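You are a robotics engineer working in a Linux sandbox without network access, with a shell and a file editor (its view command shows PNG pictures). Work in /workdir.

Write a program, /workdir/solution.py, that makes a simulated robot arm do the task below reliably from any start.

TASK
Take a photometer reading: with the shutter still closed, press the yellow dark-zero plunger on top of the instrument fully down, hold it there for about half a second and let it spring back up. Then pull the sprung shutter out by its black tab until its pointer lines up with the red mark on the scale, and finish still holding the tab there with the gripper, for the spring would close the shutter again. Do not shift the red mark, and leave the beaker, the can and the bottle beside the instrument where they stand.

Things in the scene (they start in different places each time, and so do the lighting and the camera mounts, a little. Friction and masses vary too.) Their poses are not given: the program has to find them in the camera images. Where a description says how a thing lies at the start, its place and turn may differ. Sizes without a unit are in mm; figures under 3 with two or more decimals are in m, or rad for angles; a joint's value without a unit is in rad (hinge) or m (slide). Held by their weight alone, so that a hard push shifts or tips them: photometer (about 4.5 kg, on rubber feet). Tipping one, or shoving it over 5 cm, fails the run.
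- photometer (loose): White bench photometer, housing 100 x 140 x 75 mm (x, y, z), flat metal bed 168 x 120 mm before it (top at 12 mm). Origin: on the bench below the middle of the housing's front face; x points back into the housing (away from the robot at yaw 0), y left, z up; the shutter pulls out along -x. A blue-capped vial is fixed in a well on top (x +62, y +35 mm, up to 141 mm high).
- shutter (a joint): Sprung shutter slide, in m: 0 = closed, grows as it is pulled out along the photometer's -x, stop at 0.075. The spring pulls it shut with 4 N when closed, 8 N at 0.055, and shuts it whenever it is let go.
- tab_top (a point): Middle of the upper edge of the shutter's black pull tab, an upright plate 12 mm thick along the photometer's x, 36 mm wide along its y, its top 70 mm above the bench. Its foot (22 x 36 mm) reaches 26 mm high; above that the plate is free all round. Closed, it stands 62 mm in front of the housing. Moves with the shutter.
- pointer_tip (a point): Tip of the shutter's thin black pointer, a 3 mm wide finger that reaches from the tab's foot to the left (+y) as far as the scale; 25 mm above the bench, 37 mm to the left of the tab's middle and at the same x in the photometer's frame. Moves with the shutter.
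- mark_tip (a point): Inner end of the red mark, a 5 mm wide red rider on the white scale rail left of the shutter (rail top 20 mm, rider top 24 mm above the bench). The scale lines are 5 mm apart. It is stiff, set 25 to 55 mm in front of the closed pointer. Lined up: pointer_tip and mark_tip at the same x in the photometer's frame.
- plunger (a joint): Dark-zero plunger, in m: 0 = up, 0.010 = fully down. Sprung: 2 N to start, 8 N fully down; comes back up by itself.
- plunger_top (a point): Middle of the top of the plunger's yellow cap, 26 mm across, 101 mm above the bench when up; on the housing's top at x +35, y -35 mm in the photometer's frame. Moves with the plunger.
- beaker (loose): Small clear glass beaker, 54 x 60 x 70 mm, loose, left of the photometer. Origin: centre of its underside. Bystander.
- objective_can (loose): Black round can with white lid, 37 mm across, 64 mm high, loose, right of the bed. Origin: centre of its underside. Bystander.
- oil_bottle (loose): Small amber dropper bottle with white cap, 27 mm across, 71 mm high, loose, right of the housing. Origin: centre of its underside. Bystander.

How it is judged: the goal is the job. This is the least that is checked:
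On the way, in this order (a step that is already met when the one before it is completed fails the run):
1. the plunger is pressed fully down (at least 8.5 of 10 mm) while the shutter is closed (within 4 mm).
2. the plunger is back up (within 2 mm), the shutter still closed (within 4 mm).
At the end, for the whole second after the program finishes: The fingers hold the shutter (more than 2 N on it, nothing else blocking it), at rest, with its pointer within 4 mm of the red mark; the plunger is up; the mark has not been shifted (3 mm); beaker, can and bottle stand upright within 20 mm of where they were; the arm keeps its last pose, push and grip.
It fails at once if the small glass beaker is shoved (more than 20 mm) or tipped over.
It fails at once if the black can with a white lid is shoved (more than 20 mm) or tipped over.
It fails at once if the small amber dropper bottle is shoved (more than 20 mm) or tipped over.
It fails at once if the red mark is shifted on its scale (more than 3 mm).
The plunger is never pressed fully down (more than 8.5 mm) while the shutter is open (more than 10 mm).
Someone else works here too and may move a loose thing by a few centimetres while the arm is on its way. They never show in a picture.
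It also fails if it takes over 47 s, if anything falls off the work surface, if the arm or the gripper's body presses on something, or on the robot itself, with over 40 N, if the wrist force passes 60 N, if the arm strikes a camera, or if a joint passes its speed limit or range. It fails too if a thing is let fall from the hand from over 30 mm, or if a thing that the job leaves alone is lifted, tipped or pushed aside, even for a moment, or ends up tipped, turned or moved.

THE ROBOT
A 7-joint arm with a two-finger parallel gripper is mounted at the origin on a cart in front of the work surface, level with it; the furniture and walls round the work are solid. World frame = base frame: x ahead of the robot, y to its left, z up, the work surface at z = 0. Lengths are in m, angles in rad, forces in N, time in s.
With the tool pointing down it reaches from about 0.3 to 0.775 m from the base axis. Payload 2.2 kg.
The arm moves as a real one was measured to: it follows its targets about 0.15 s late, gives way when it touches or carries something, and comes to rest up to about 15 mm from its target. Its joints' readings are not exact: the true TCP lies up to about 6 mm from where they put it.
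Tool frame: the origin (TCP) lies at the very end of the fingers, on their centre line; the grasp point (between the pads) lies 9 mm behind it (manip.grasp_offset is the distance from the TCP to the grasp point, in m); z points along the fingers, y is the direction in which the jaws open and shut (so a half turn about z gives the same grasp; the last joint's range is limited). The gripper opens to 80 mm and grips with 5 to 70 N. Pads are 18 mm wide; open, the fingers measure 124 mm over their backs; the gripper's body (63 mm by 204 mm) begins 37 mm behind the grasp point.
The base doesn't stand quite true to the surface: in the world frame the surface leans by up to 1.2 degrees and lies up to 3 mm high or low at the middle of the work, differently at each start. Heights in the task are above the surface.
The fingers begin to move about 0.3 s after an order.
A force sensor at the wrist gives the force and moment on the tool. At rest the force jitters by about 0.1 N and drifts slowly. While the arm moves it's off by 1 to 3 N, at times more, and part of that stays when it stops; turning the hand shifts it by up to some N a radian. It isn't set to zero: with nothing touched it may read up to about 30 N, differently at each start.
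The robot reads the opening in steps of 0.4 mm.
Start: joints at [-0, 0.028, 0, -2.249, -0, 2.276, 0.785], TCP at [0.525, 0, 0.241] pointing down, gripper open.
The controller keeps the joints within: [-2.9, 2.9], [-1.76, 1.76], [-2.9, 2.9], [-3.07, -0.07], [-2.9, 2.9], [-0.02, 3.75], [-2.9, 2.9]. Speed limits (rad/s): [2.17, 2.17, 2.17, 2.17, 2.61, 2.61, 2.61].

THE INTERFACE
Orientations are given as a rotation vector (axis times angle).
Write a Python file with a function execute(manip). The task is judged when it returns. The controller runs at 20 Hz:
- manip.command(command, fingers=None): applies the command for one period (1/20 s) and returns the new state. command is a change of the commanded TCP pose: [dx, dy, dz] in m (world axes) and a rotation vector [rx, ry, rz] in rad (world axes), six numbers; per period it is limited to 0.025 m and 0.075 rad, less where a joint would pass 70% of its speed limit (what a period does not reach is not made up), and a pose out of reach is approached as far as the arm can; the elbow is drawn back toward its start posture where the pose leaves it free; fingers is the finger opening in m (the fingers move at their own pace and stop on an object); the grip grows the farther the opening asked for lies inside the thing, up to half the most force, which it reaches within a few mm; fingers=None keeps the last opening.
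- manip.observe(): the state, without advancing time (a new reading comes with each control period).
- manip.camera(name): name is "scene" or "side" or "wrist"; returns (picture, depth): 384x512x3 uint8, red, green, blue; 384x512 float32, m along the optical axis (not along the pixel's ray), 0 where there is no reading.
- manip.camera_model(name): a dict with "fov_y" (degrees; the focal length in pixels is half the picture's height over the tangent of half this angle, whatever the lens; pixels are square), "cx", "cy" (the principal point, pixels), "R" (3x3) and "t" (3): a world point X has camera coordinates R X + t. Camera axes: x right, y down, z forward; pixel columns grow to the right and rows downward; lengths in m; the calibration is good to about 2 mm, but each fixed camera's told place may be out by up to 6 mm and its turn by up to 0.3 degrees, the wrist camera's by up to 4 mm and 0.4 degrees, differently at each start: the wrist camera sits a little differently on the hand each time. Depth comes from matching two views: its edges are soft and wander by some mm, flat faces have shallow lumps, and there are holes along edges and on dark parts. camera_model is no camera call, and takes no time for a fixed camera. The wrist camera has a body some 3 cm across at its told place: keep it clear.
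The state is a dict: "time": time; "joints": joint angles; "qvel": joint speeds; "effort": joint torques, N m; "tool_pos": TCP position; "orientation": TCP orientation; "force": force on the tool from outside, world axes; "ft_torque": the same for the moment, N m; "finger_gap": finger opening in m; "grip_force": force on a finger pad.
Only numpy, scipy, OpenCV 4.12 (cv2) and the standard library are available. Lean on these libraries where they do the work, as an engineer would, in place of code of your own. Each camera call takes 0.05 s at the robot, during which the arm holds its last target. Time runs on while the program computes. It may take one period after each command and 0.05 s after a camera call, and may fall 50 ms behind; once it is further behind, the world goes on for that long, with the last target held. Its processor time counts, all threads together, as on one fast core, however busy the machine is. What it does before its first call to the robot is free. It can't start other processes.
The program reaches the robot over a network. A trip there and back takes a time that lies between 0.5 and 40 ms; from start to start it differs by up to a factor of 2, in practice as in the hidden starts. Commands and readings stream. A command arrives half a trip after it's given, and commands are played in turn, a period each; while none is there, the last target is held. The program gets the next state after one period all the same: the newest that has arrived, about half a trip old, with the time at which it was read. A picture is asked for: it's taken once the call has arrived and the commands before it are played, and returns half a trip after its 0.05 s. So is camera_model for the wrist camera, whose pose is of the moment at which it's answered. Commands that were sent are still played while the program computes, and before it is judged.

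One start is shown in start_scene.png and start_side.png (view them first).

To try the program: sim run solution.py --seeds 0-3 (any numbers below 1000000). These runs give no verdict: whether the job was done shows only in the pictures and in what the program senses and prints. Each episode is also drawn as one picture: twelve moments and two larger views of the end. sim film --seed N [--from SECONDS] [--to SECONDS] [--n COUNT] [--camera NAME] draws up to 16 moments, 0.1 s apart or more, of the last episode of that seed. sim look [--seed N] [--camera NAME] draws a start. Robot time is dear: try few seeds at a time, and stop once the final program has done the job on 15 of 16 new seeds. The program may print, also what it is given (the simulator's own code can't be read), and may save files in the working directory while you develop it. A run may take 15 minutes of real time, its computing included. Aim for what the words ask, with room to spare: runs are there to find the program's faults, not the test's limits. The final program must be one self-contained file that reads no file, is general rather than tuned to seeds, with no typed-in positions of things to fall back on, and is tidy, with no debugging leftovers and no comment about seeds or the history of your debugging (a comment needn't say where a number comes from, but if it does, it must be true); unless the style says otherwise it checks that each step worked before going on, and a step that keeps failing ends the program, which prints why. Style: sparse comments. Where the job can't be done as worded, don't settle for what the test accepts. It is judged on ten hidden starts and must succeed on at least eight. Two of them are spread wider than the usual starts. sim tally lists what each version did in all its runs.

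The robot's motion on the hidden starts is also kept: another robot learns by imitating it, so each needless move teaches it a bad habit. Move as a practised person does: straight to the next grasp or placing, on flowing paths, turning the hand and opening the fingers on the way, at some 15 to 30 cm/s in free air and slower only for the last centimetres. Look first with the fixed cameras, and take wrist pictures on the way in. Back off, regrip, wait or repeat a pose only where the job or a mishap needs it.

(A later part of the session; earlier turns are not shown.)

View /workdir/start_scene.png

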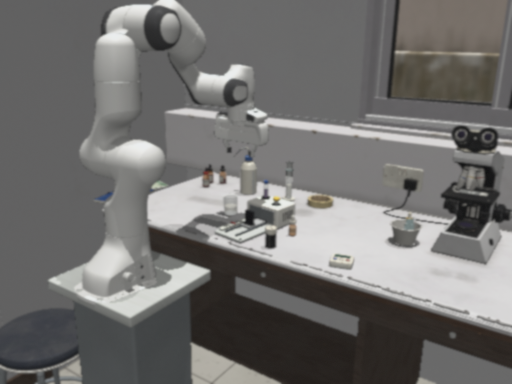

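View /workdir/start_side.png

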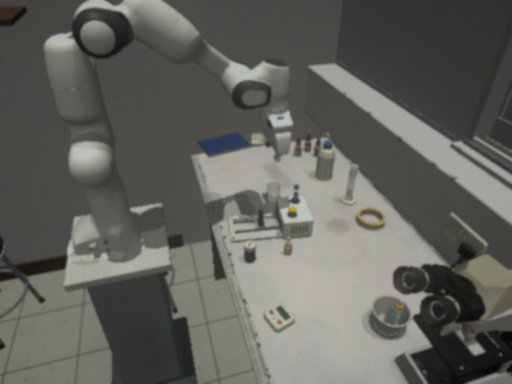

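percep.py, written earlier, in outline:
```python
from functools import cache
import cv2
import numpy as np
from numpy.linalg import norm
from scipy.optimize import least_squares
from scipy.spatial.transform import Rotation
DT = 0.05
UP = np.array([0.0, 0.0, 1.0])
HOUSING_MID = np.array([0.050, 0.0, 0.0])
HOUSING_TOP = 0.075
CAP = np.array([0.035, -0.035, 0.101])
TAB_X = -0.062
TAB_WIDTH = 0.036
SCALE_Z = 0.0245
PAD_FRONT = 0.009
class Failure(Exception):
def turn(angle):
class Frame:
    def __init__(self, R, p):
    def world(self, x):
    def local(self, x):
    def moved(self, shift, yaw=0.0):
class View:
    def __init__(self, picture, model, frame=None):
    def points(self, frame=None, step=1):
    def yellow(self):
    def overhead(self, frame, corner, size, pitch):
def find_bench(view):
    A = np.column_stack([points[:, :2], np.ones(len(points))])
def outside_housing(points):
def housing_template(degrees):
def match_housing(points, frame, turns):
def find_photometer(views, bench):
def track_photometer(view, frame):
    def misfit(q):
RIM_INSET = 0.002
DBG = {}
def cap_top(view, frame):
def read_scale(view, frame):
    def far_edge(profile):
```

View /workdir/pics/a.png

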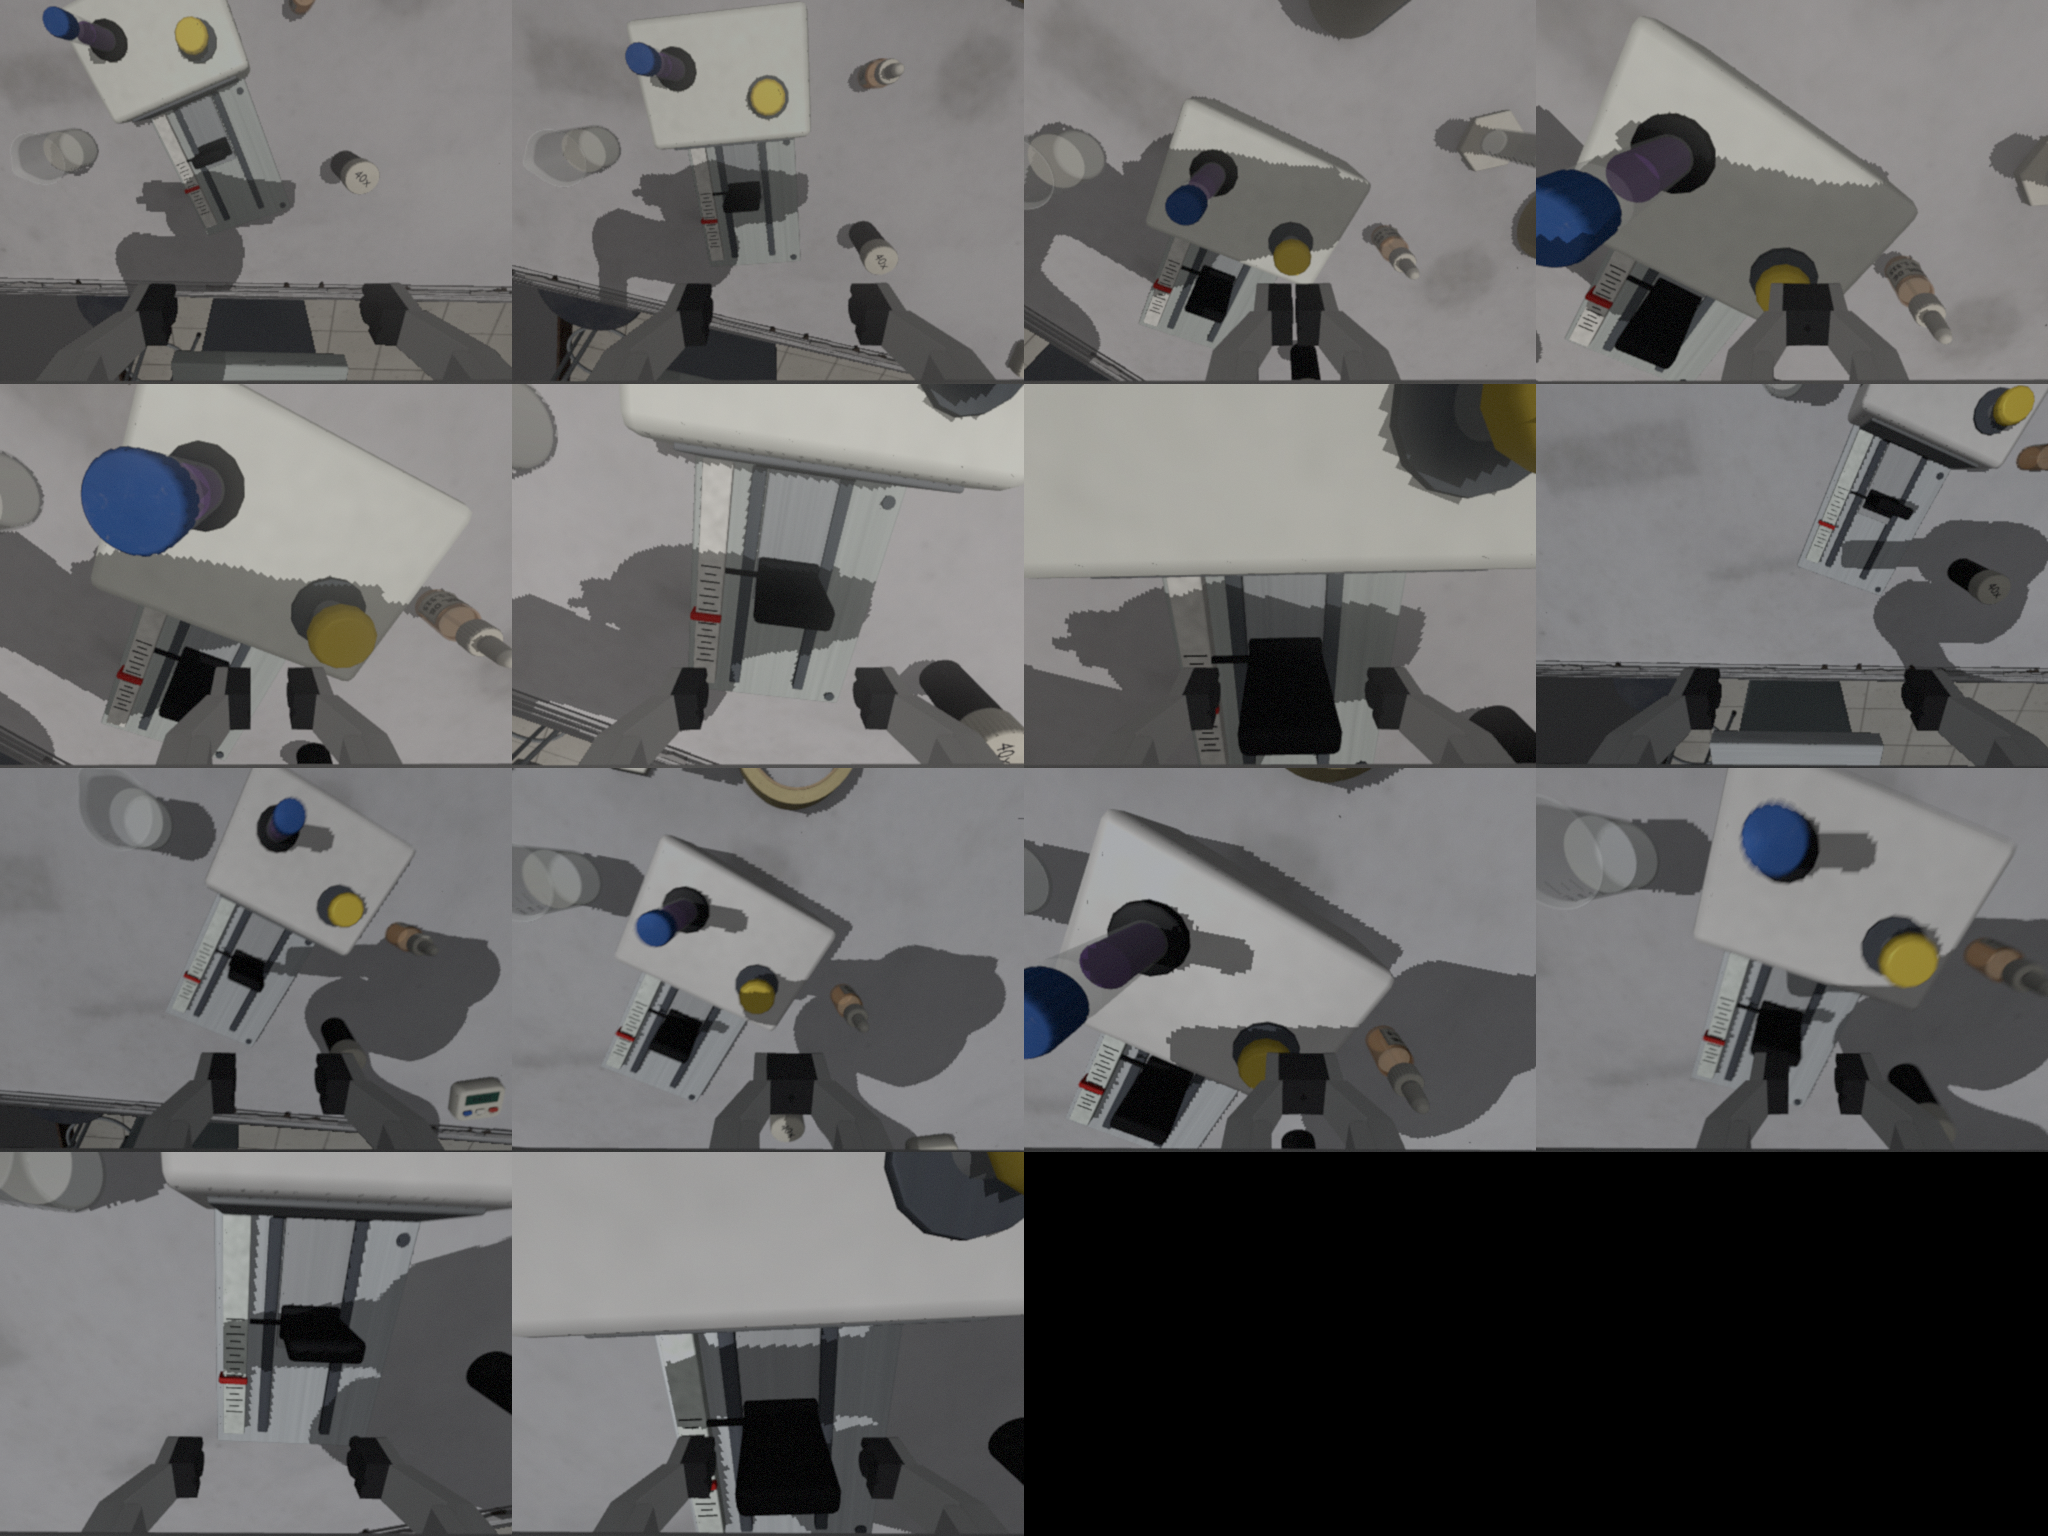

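```bash
cd /workdir; cat > tm.py <<'E'
import pickle,sys
from percep import *
from scipy.interpolate import CubicSpline
from scipy.spatial.transform import RotationSpline
np.set_printoptions(precision=1,suppress=True,linewidth=200)
def mk(v,fr):
    V=View.__new__(View);V.rgb,V.depth,V.K=v[:3];V.frame=fr;return V
for nm in sys.argv[1:]:
    L,P=pickle.load(open(nm,'rb'))
    F=Frame(*P[0]['frame']);M=Frame(*P[0]['mount'])
    S={l['s']['time']:l['s'] for l in L}
    for p in P[1:]:
        for k in('s1','s2'):
            if k in p:S[p[k]['time']]=p[k]
    T=sorted(S);ps=CubicSpline(T,[S[t]['tool_pos'] for t in T]);rs=RotationSpline(T,Rotation.from_rotvec([S[t]['orientation'] for t in T]))
    for p in P[1:]:
        print(p['tag'],'t0',p['t'],'s1-t0 %.3f'%(p['s1']['time']-p['t']),'v',ps(p['t'],1)@F.R*1e3)
        for dt in (-.075,-.05,-.025,0,.025,.05):
            t=p['t']+dt;H=Frame(rs(t).as_matrix(),ps(t))
            V=mk(p['view'],Frame(H.R@M.R,H.world(M.p)));G=track_photometer(V,F)
            if G: print('   ',dt,F.local(G.p)*1e3,np.degrees(Rotation.from_matrix(F.R.T@G.R).as_rotvec())[2].round(1),DBG['n'],round(DBG['res']*1e3,2), 'cap',None if cap_top(V,G) is None else (cap_top(V,G)-CAP)*1e3,np.array(read_scale(V,G),float)*1e3)
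            else: print('   None',DBG['n'],DBG['res'])
E
python3 tm.py data/r16279.pkl data/r4261.pkl
```

```text
way0.120 t0 0.9333 s1-t0 0.092 v [ 241.4   21.1 -128.2]
    -0.075 [-23.5  -7.2  14.1] -7.3 315 0.78 cap [0.6 0.2 0. ] [-62.1 -95.6]
    -0.05 [-18.4  -5.2  11.6] -5.8 315 0.78 cap [ 0.6  0.2 -0. ] [-62.  -95.5]
    -0.025 [-13.3  -3.2   8.8] -4.2 315 0.77 cap [ 0.6  0.2 -0. ] [-62.  -95.4]
    0 [-8.1 -1.3  5.7] -2.6 315 0.77 cap [ 0.6  0.2 -0. ] [-61.9 -95.4]
    0.025 [-3.   0.5  2.4] -1.0 315 0.78 cap [ 0.6  0.2 -0. ] [-62.  -95.4]
    0.05 [ 2.   2.1 -1.1] 0.6 315 0.78 cap [ 0.6  0.2 -0. ] [-62.  -95.4]
way0.040 t0 1.5167 s1-t0 0.100 v [ 143.7   44.7 -157.6]
    -0.075 [-12.9   5.6  10.2] -6.8 104 0.86 cap [ 1.  -1.1  6.2] [ -68.2 -102.1]
    -0.05 [-8.8  4.2 14.2] -5.4 386 0.92 cap [ 0.8  0.7 -0.3] [-63.1 -95.9]
    -0.025 [-5.2  4.4 11.2] -3.9 386 0.92 cap [ 0.7  0.8 -0.3] [-63.  -95.8]
    0 [-2.   4.3  7.6] -2.4 386 0.94 cap [ 0.8  0.8 -0.3] [-63.  -95.8]
    0.025 [0.5 4.1 3.3] -1.1 386 0.94 cap [ 0.8  0.8 -0.2] [-63.2 -96.1]
    0.05 [ 2.4  3.5 -1.4] 0.2 386 0.92 cap [ 0.9  0.9 -0.2] [-63.5 -96.5]
hold t0 3.1 s1-t0 0.092 v [-0.6  0.4 -0.8]
    -0.075 [ 1.6  5.8 -0.4] 0.0 523 0.48 cap [  3.4   6.6 -11.3] [-63.4 -96.1]
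    -0.05 [ 1.6  5.8 -0.4] 0.0 521 0.47 cap [  3.4   6.6 -11.3] [-63.4 -96.1]
    -0.025 [ 1.5  5.7 -0.4] 0.0 521 0.48 cap [  3.4   6.7 -11.3] [-63.4 -96.1]
    0 [ 1.5  5.7 -0.5] 0.1 521 0.48 cap [  3.4   6.7 -11.3] [-63.4 -96.2]
    0.025 [ 1.5  5.7 -0.5] 0.1 521 0.47 cap [  3.4   6.7 -11.2] [-63.4 -96.2]
    0.05 [ 1.5  5.7 -0.5] 0.1 521 0.47 cap [  3.4   6.7 -11.2] [-63.4 -96.2]
way0.110 t0 4.0333 s1-t0 0.100 v [-257.6  129.9   10.2]
    -0.075 [28.2 -8.8  0.5] 5.3 536 0.77 cap [-0.   1.4 -0.5] [-59.2 -90.5]
    -0.05 [23.5 -6.2  0.4] 4.3 536 0.76 cap [ 0.   1.3 -0.5] [-59.7 -91.2]
    -0.025 [18.5 -3.3  0.4] 3.2 536 0.75 cap [ 0.1  1.3 -0.5] [-60.2 -92. ]
    0 [12.9  0.1  0.4] 2.2 538 0.75 cap [ 0.3  1.1 -0.4] [-60.9 -93. ]
    0.025 [6.1 3.4 0.2] 1.1 537 0.74 cap [ 0.5  1.1 -0.3] [-62.  -94.5]
    0.05 [-1.5  6.8 -0.1] 0.0 537 0.74 cap [ 0.8  1.1 -0.2] [-63.3 -96.3]
way0.040 t0 4.675 s1-t0 0.092 v [ -0.6   2.1 -85. ]
    -0.075 [1.8 8.  9.9] 2.5 259 0.21 cap None [-61.4 -95.3]
    -0.05 [0.3 7.6 7.8] 2.1 259 0.21 cap None [-61.3 -95.1]
    -0.025 [-0.5  7.2  5.8] 1.6 259 0.21 cap None [-61.2 -94.9]
    0 [-0.7  6.9  3.9] 1.2 259 0.22 cap None [-61.1 -94.7]
    0.025 [-0.5  6.2  1.9] 0.8 259 0.21 cap None [-60.9 -94.4]
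    0.05 [ 0.1  5.6 -0.1] 0.4 261 0.21 cap None [-60.8 -94.2]
closing t0 5.6083 s1-t0 0.092 v [ 14.4 -10.7  -4.8]
   None 261 0.0002061103372823312
   None 261 0.0002061103372823312
   None 261 0.0002061103372823312
   None 261 0.0002061103372823312
   None 261 0.0002061103372823312
   None 261 0.0002061103372823312
way0.120 t0 1.2083 s1-t0 0.092 v [ 221.3 -107.6  -90.2]
    -0.075 [-26.2  11.8   7.7] -1.3 382 0.92 cap [ 1.1  0.4 -0.2] [ -61.4 -103.2]
    -0.05 [-20.6   9.1   5.3] -1.1 383 0.91 cap [ 1.1  0.4 -0.2] [ -61.4 -103.1]
    -0.025 [-15.    6.5   3. ] -0.8 383 0.93 cap [ 1.1  0.5 -0.2] [ -61.2 -103. ]
    0 [-9.3  3.9  0.8] -0.6 385 0.93 cap [ 1.   0.5 -0.2] [ -61.1 -102.9]
    0.025 [-3.6  1.2 -1.3] -0.5 385 0.92 cap [ 1.   0.5 -0.2] [ -61.1 -102.8]
    0.05 [ 2.2 -1.5 -3.3] -0.2 385 0.92 cap [ 0.9  0.5 -0.2] [ -61.  -102.5]
way0.040 t0 1.7417 s1-t0 0.100 v [ 152.8 -120.1 -114.8]
    -0.075 [-17.   13.3   6.9] -0.2 425 1.0 cap [ 1.2  0.8 -0.1] [ -62.  -103.9]
    -0.05 [-12.8  10.4   5.6] -0.2 425 1.01 cap [ 1.2  0.9 -0.1] [ -61.9 -103.7]
    -0.025 [-8.8  7.4  3.7] -0.2 419 0.96 cap [ 1.3  0.8 -0.1] [ -61.8 -103.6]
    0 [-4.9  4.3  1.2] -0.0 422 0.99 cap [ 1.2  0.9 -0.1] [ -61.8 -103.6]
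    0.025 [-1.3  1.2 -2.1] 0.1 425 1.01 cap [ 1.2  0.9 -0.1] [ -61.8 -103.7]
    0.05 [ 1.8 -1.6 -5.9] 0.2 425 1.01 cap [ 1.2  0.9 -0.1] [ -62.  -103.9]
hold t0 3.225 s1-t0 0.092 v [-0.5 -0.3 -0.2]
    -0.075 [-0.2  1.  -5.2] 0.0 501 0.52 cap [  0.2   6.3 -10.2] [ -64.  -105.6]
    -0.05 [-0.1  1.1 -5.2] 0.0 501 0.52 cap [  0.2   6.3 -10.2] [ -64.  -105.6]
    -0.025 [-0.1  1.1 -5.2] -0.0 501 0.51 cap [  0.2   6.3 -10.3] [ -64.  -105.6]
    0 [-0.2  1.1 -5.2] -0.0 501 0.51 cap [  0.2   6.3 -10.3] [ -64.  -105.6]
    0.025 [-0.2  1.2 -5.2] -0.0 501 0.51 cap [  0.3   6.2 -10.3] [ -63.9 -105.5]
    0.05 [-0.2  1.2 -5.1] -0.0 501 0.51 cap [  0.3   6.2 -10.3] [ -63.9 -105.4]
way0.110 t0 4.5583 s1-t0 0.100 v [-260.3  141.8  -17.3]
    -0.075 [ 30.6 -13.2   0.2] 5.0 489 0.84 cap [-0.5  1.2 -0.5] [ -61.  -101.6]
    -0.05 [ 23.9 -10.3  -0.6] 3.9 489 0.81 cap [-0.3  1.2 -0.4] [ -61.8 -102.8]
    -0.025 [17.2 -7.2 -1.4] 2.7 489 0.8 cap [-0.1  1.2 -0.3] [ -62.5 -103.8]
    0 [10.6 -4.  -2.1] 1.6 489 0.81 cap [-0.   1.2 -0.2] [ -63.  -104.6]
    0.025 [ 4.1 -0.9 -2.8] 0.5 489 0.81 cap [ 0.1  1.2 -0.1] [ -63.4 -105.2]
    0.05 [-2.4  2.1 -3.5] -0.6 489 0.81 cap [0.2 1.3 0. ] [ -63.7 -105.6]
way0.040 t0 5.15 s1-t0 0.092 v [-106.    53.8 -107. ]
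    -0.075 [11.8 -1.3  9.5] 3.1 209 0.17 cap None [ -61.1 -103.5]
    -0.05 [ 8.1 -0.2  6.9] 2.4 209 0.17 cap None [ -61.1 -103.5]
    -0.025 [4.6 0.7 4.2] 1.8 209 0.17 cap None [ -61.1 -103.4]
    0 [ 1.3 13.3  1.6] 0.9 200 0.2 cap None [-104.2 -103.6]
    0.025 [-1.1  1.3 -0.9] 0.6 208 0.17 cap None [ -61.  -103.3]
    0.05 [-3.1  0.9 -3.2] 0.0 206 0.18 cap None [ -60.9 -103.1]
closing t0 6.4333 s1-t0 0.092 v [11.4  2.8  8. ]
   None 206 0.00018031162832457016
   None 206 0.00018031162832457016
   None 206 0.00018031162832457016
   None 206 0.00018031162832457016
   None 206 0.00018031162832457016
   None 206 0.00018031162832457016
```

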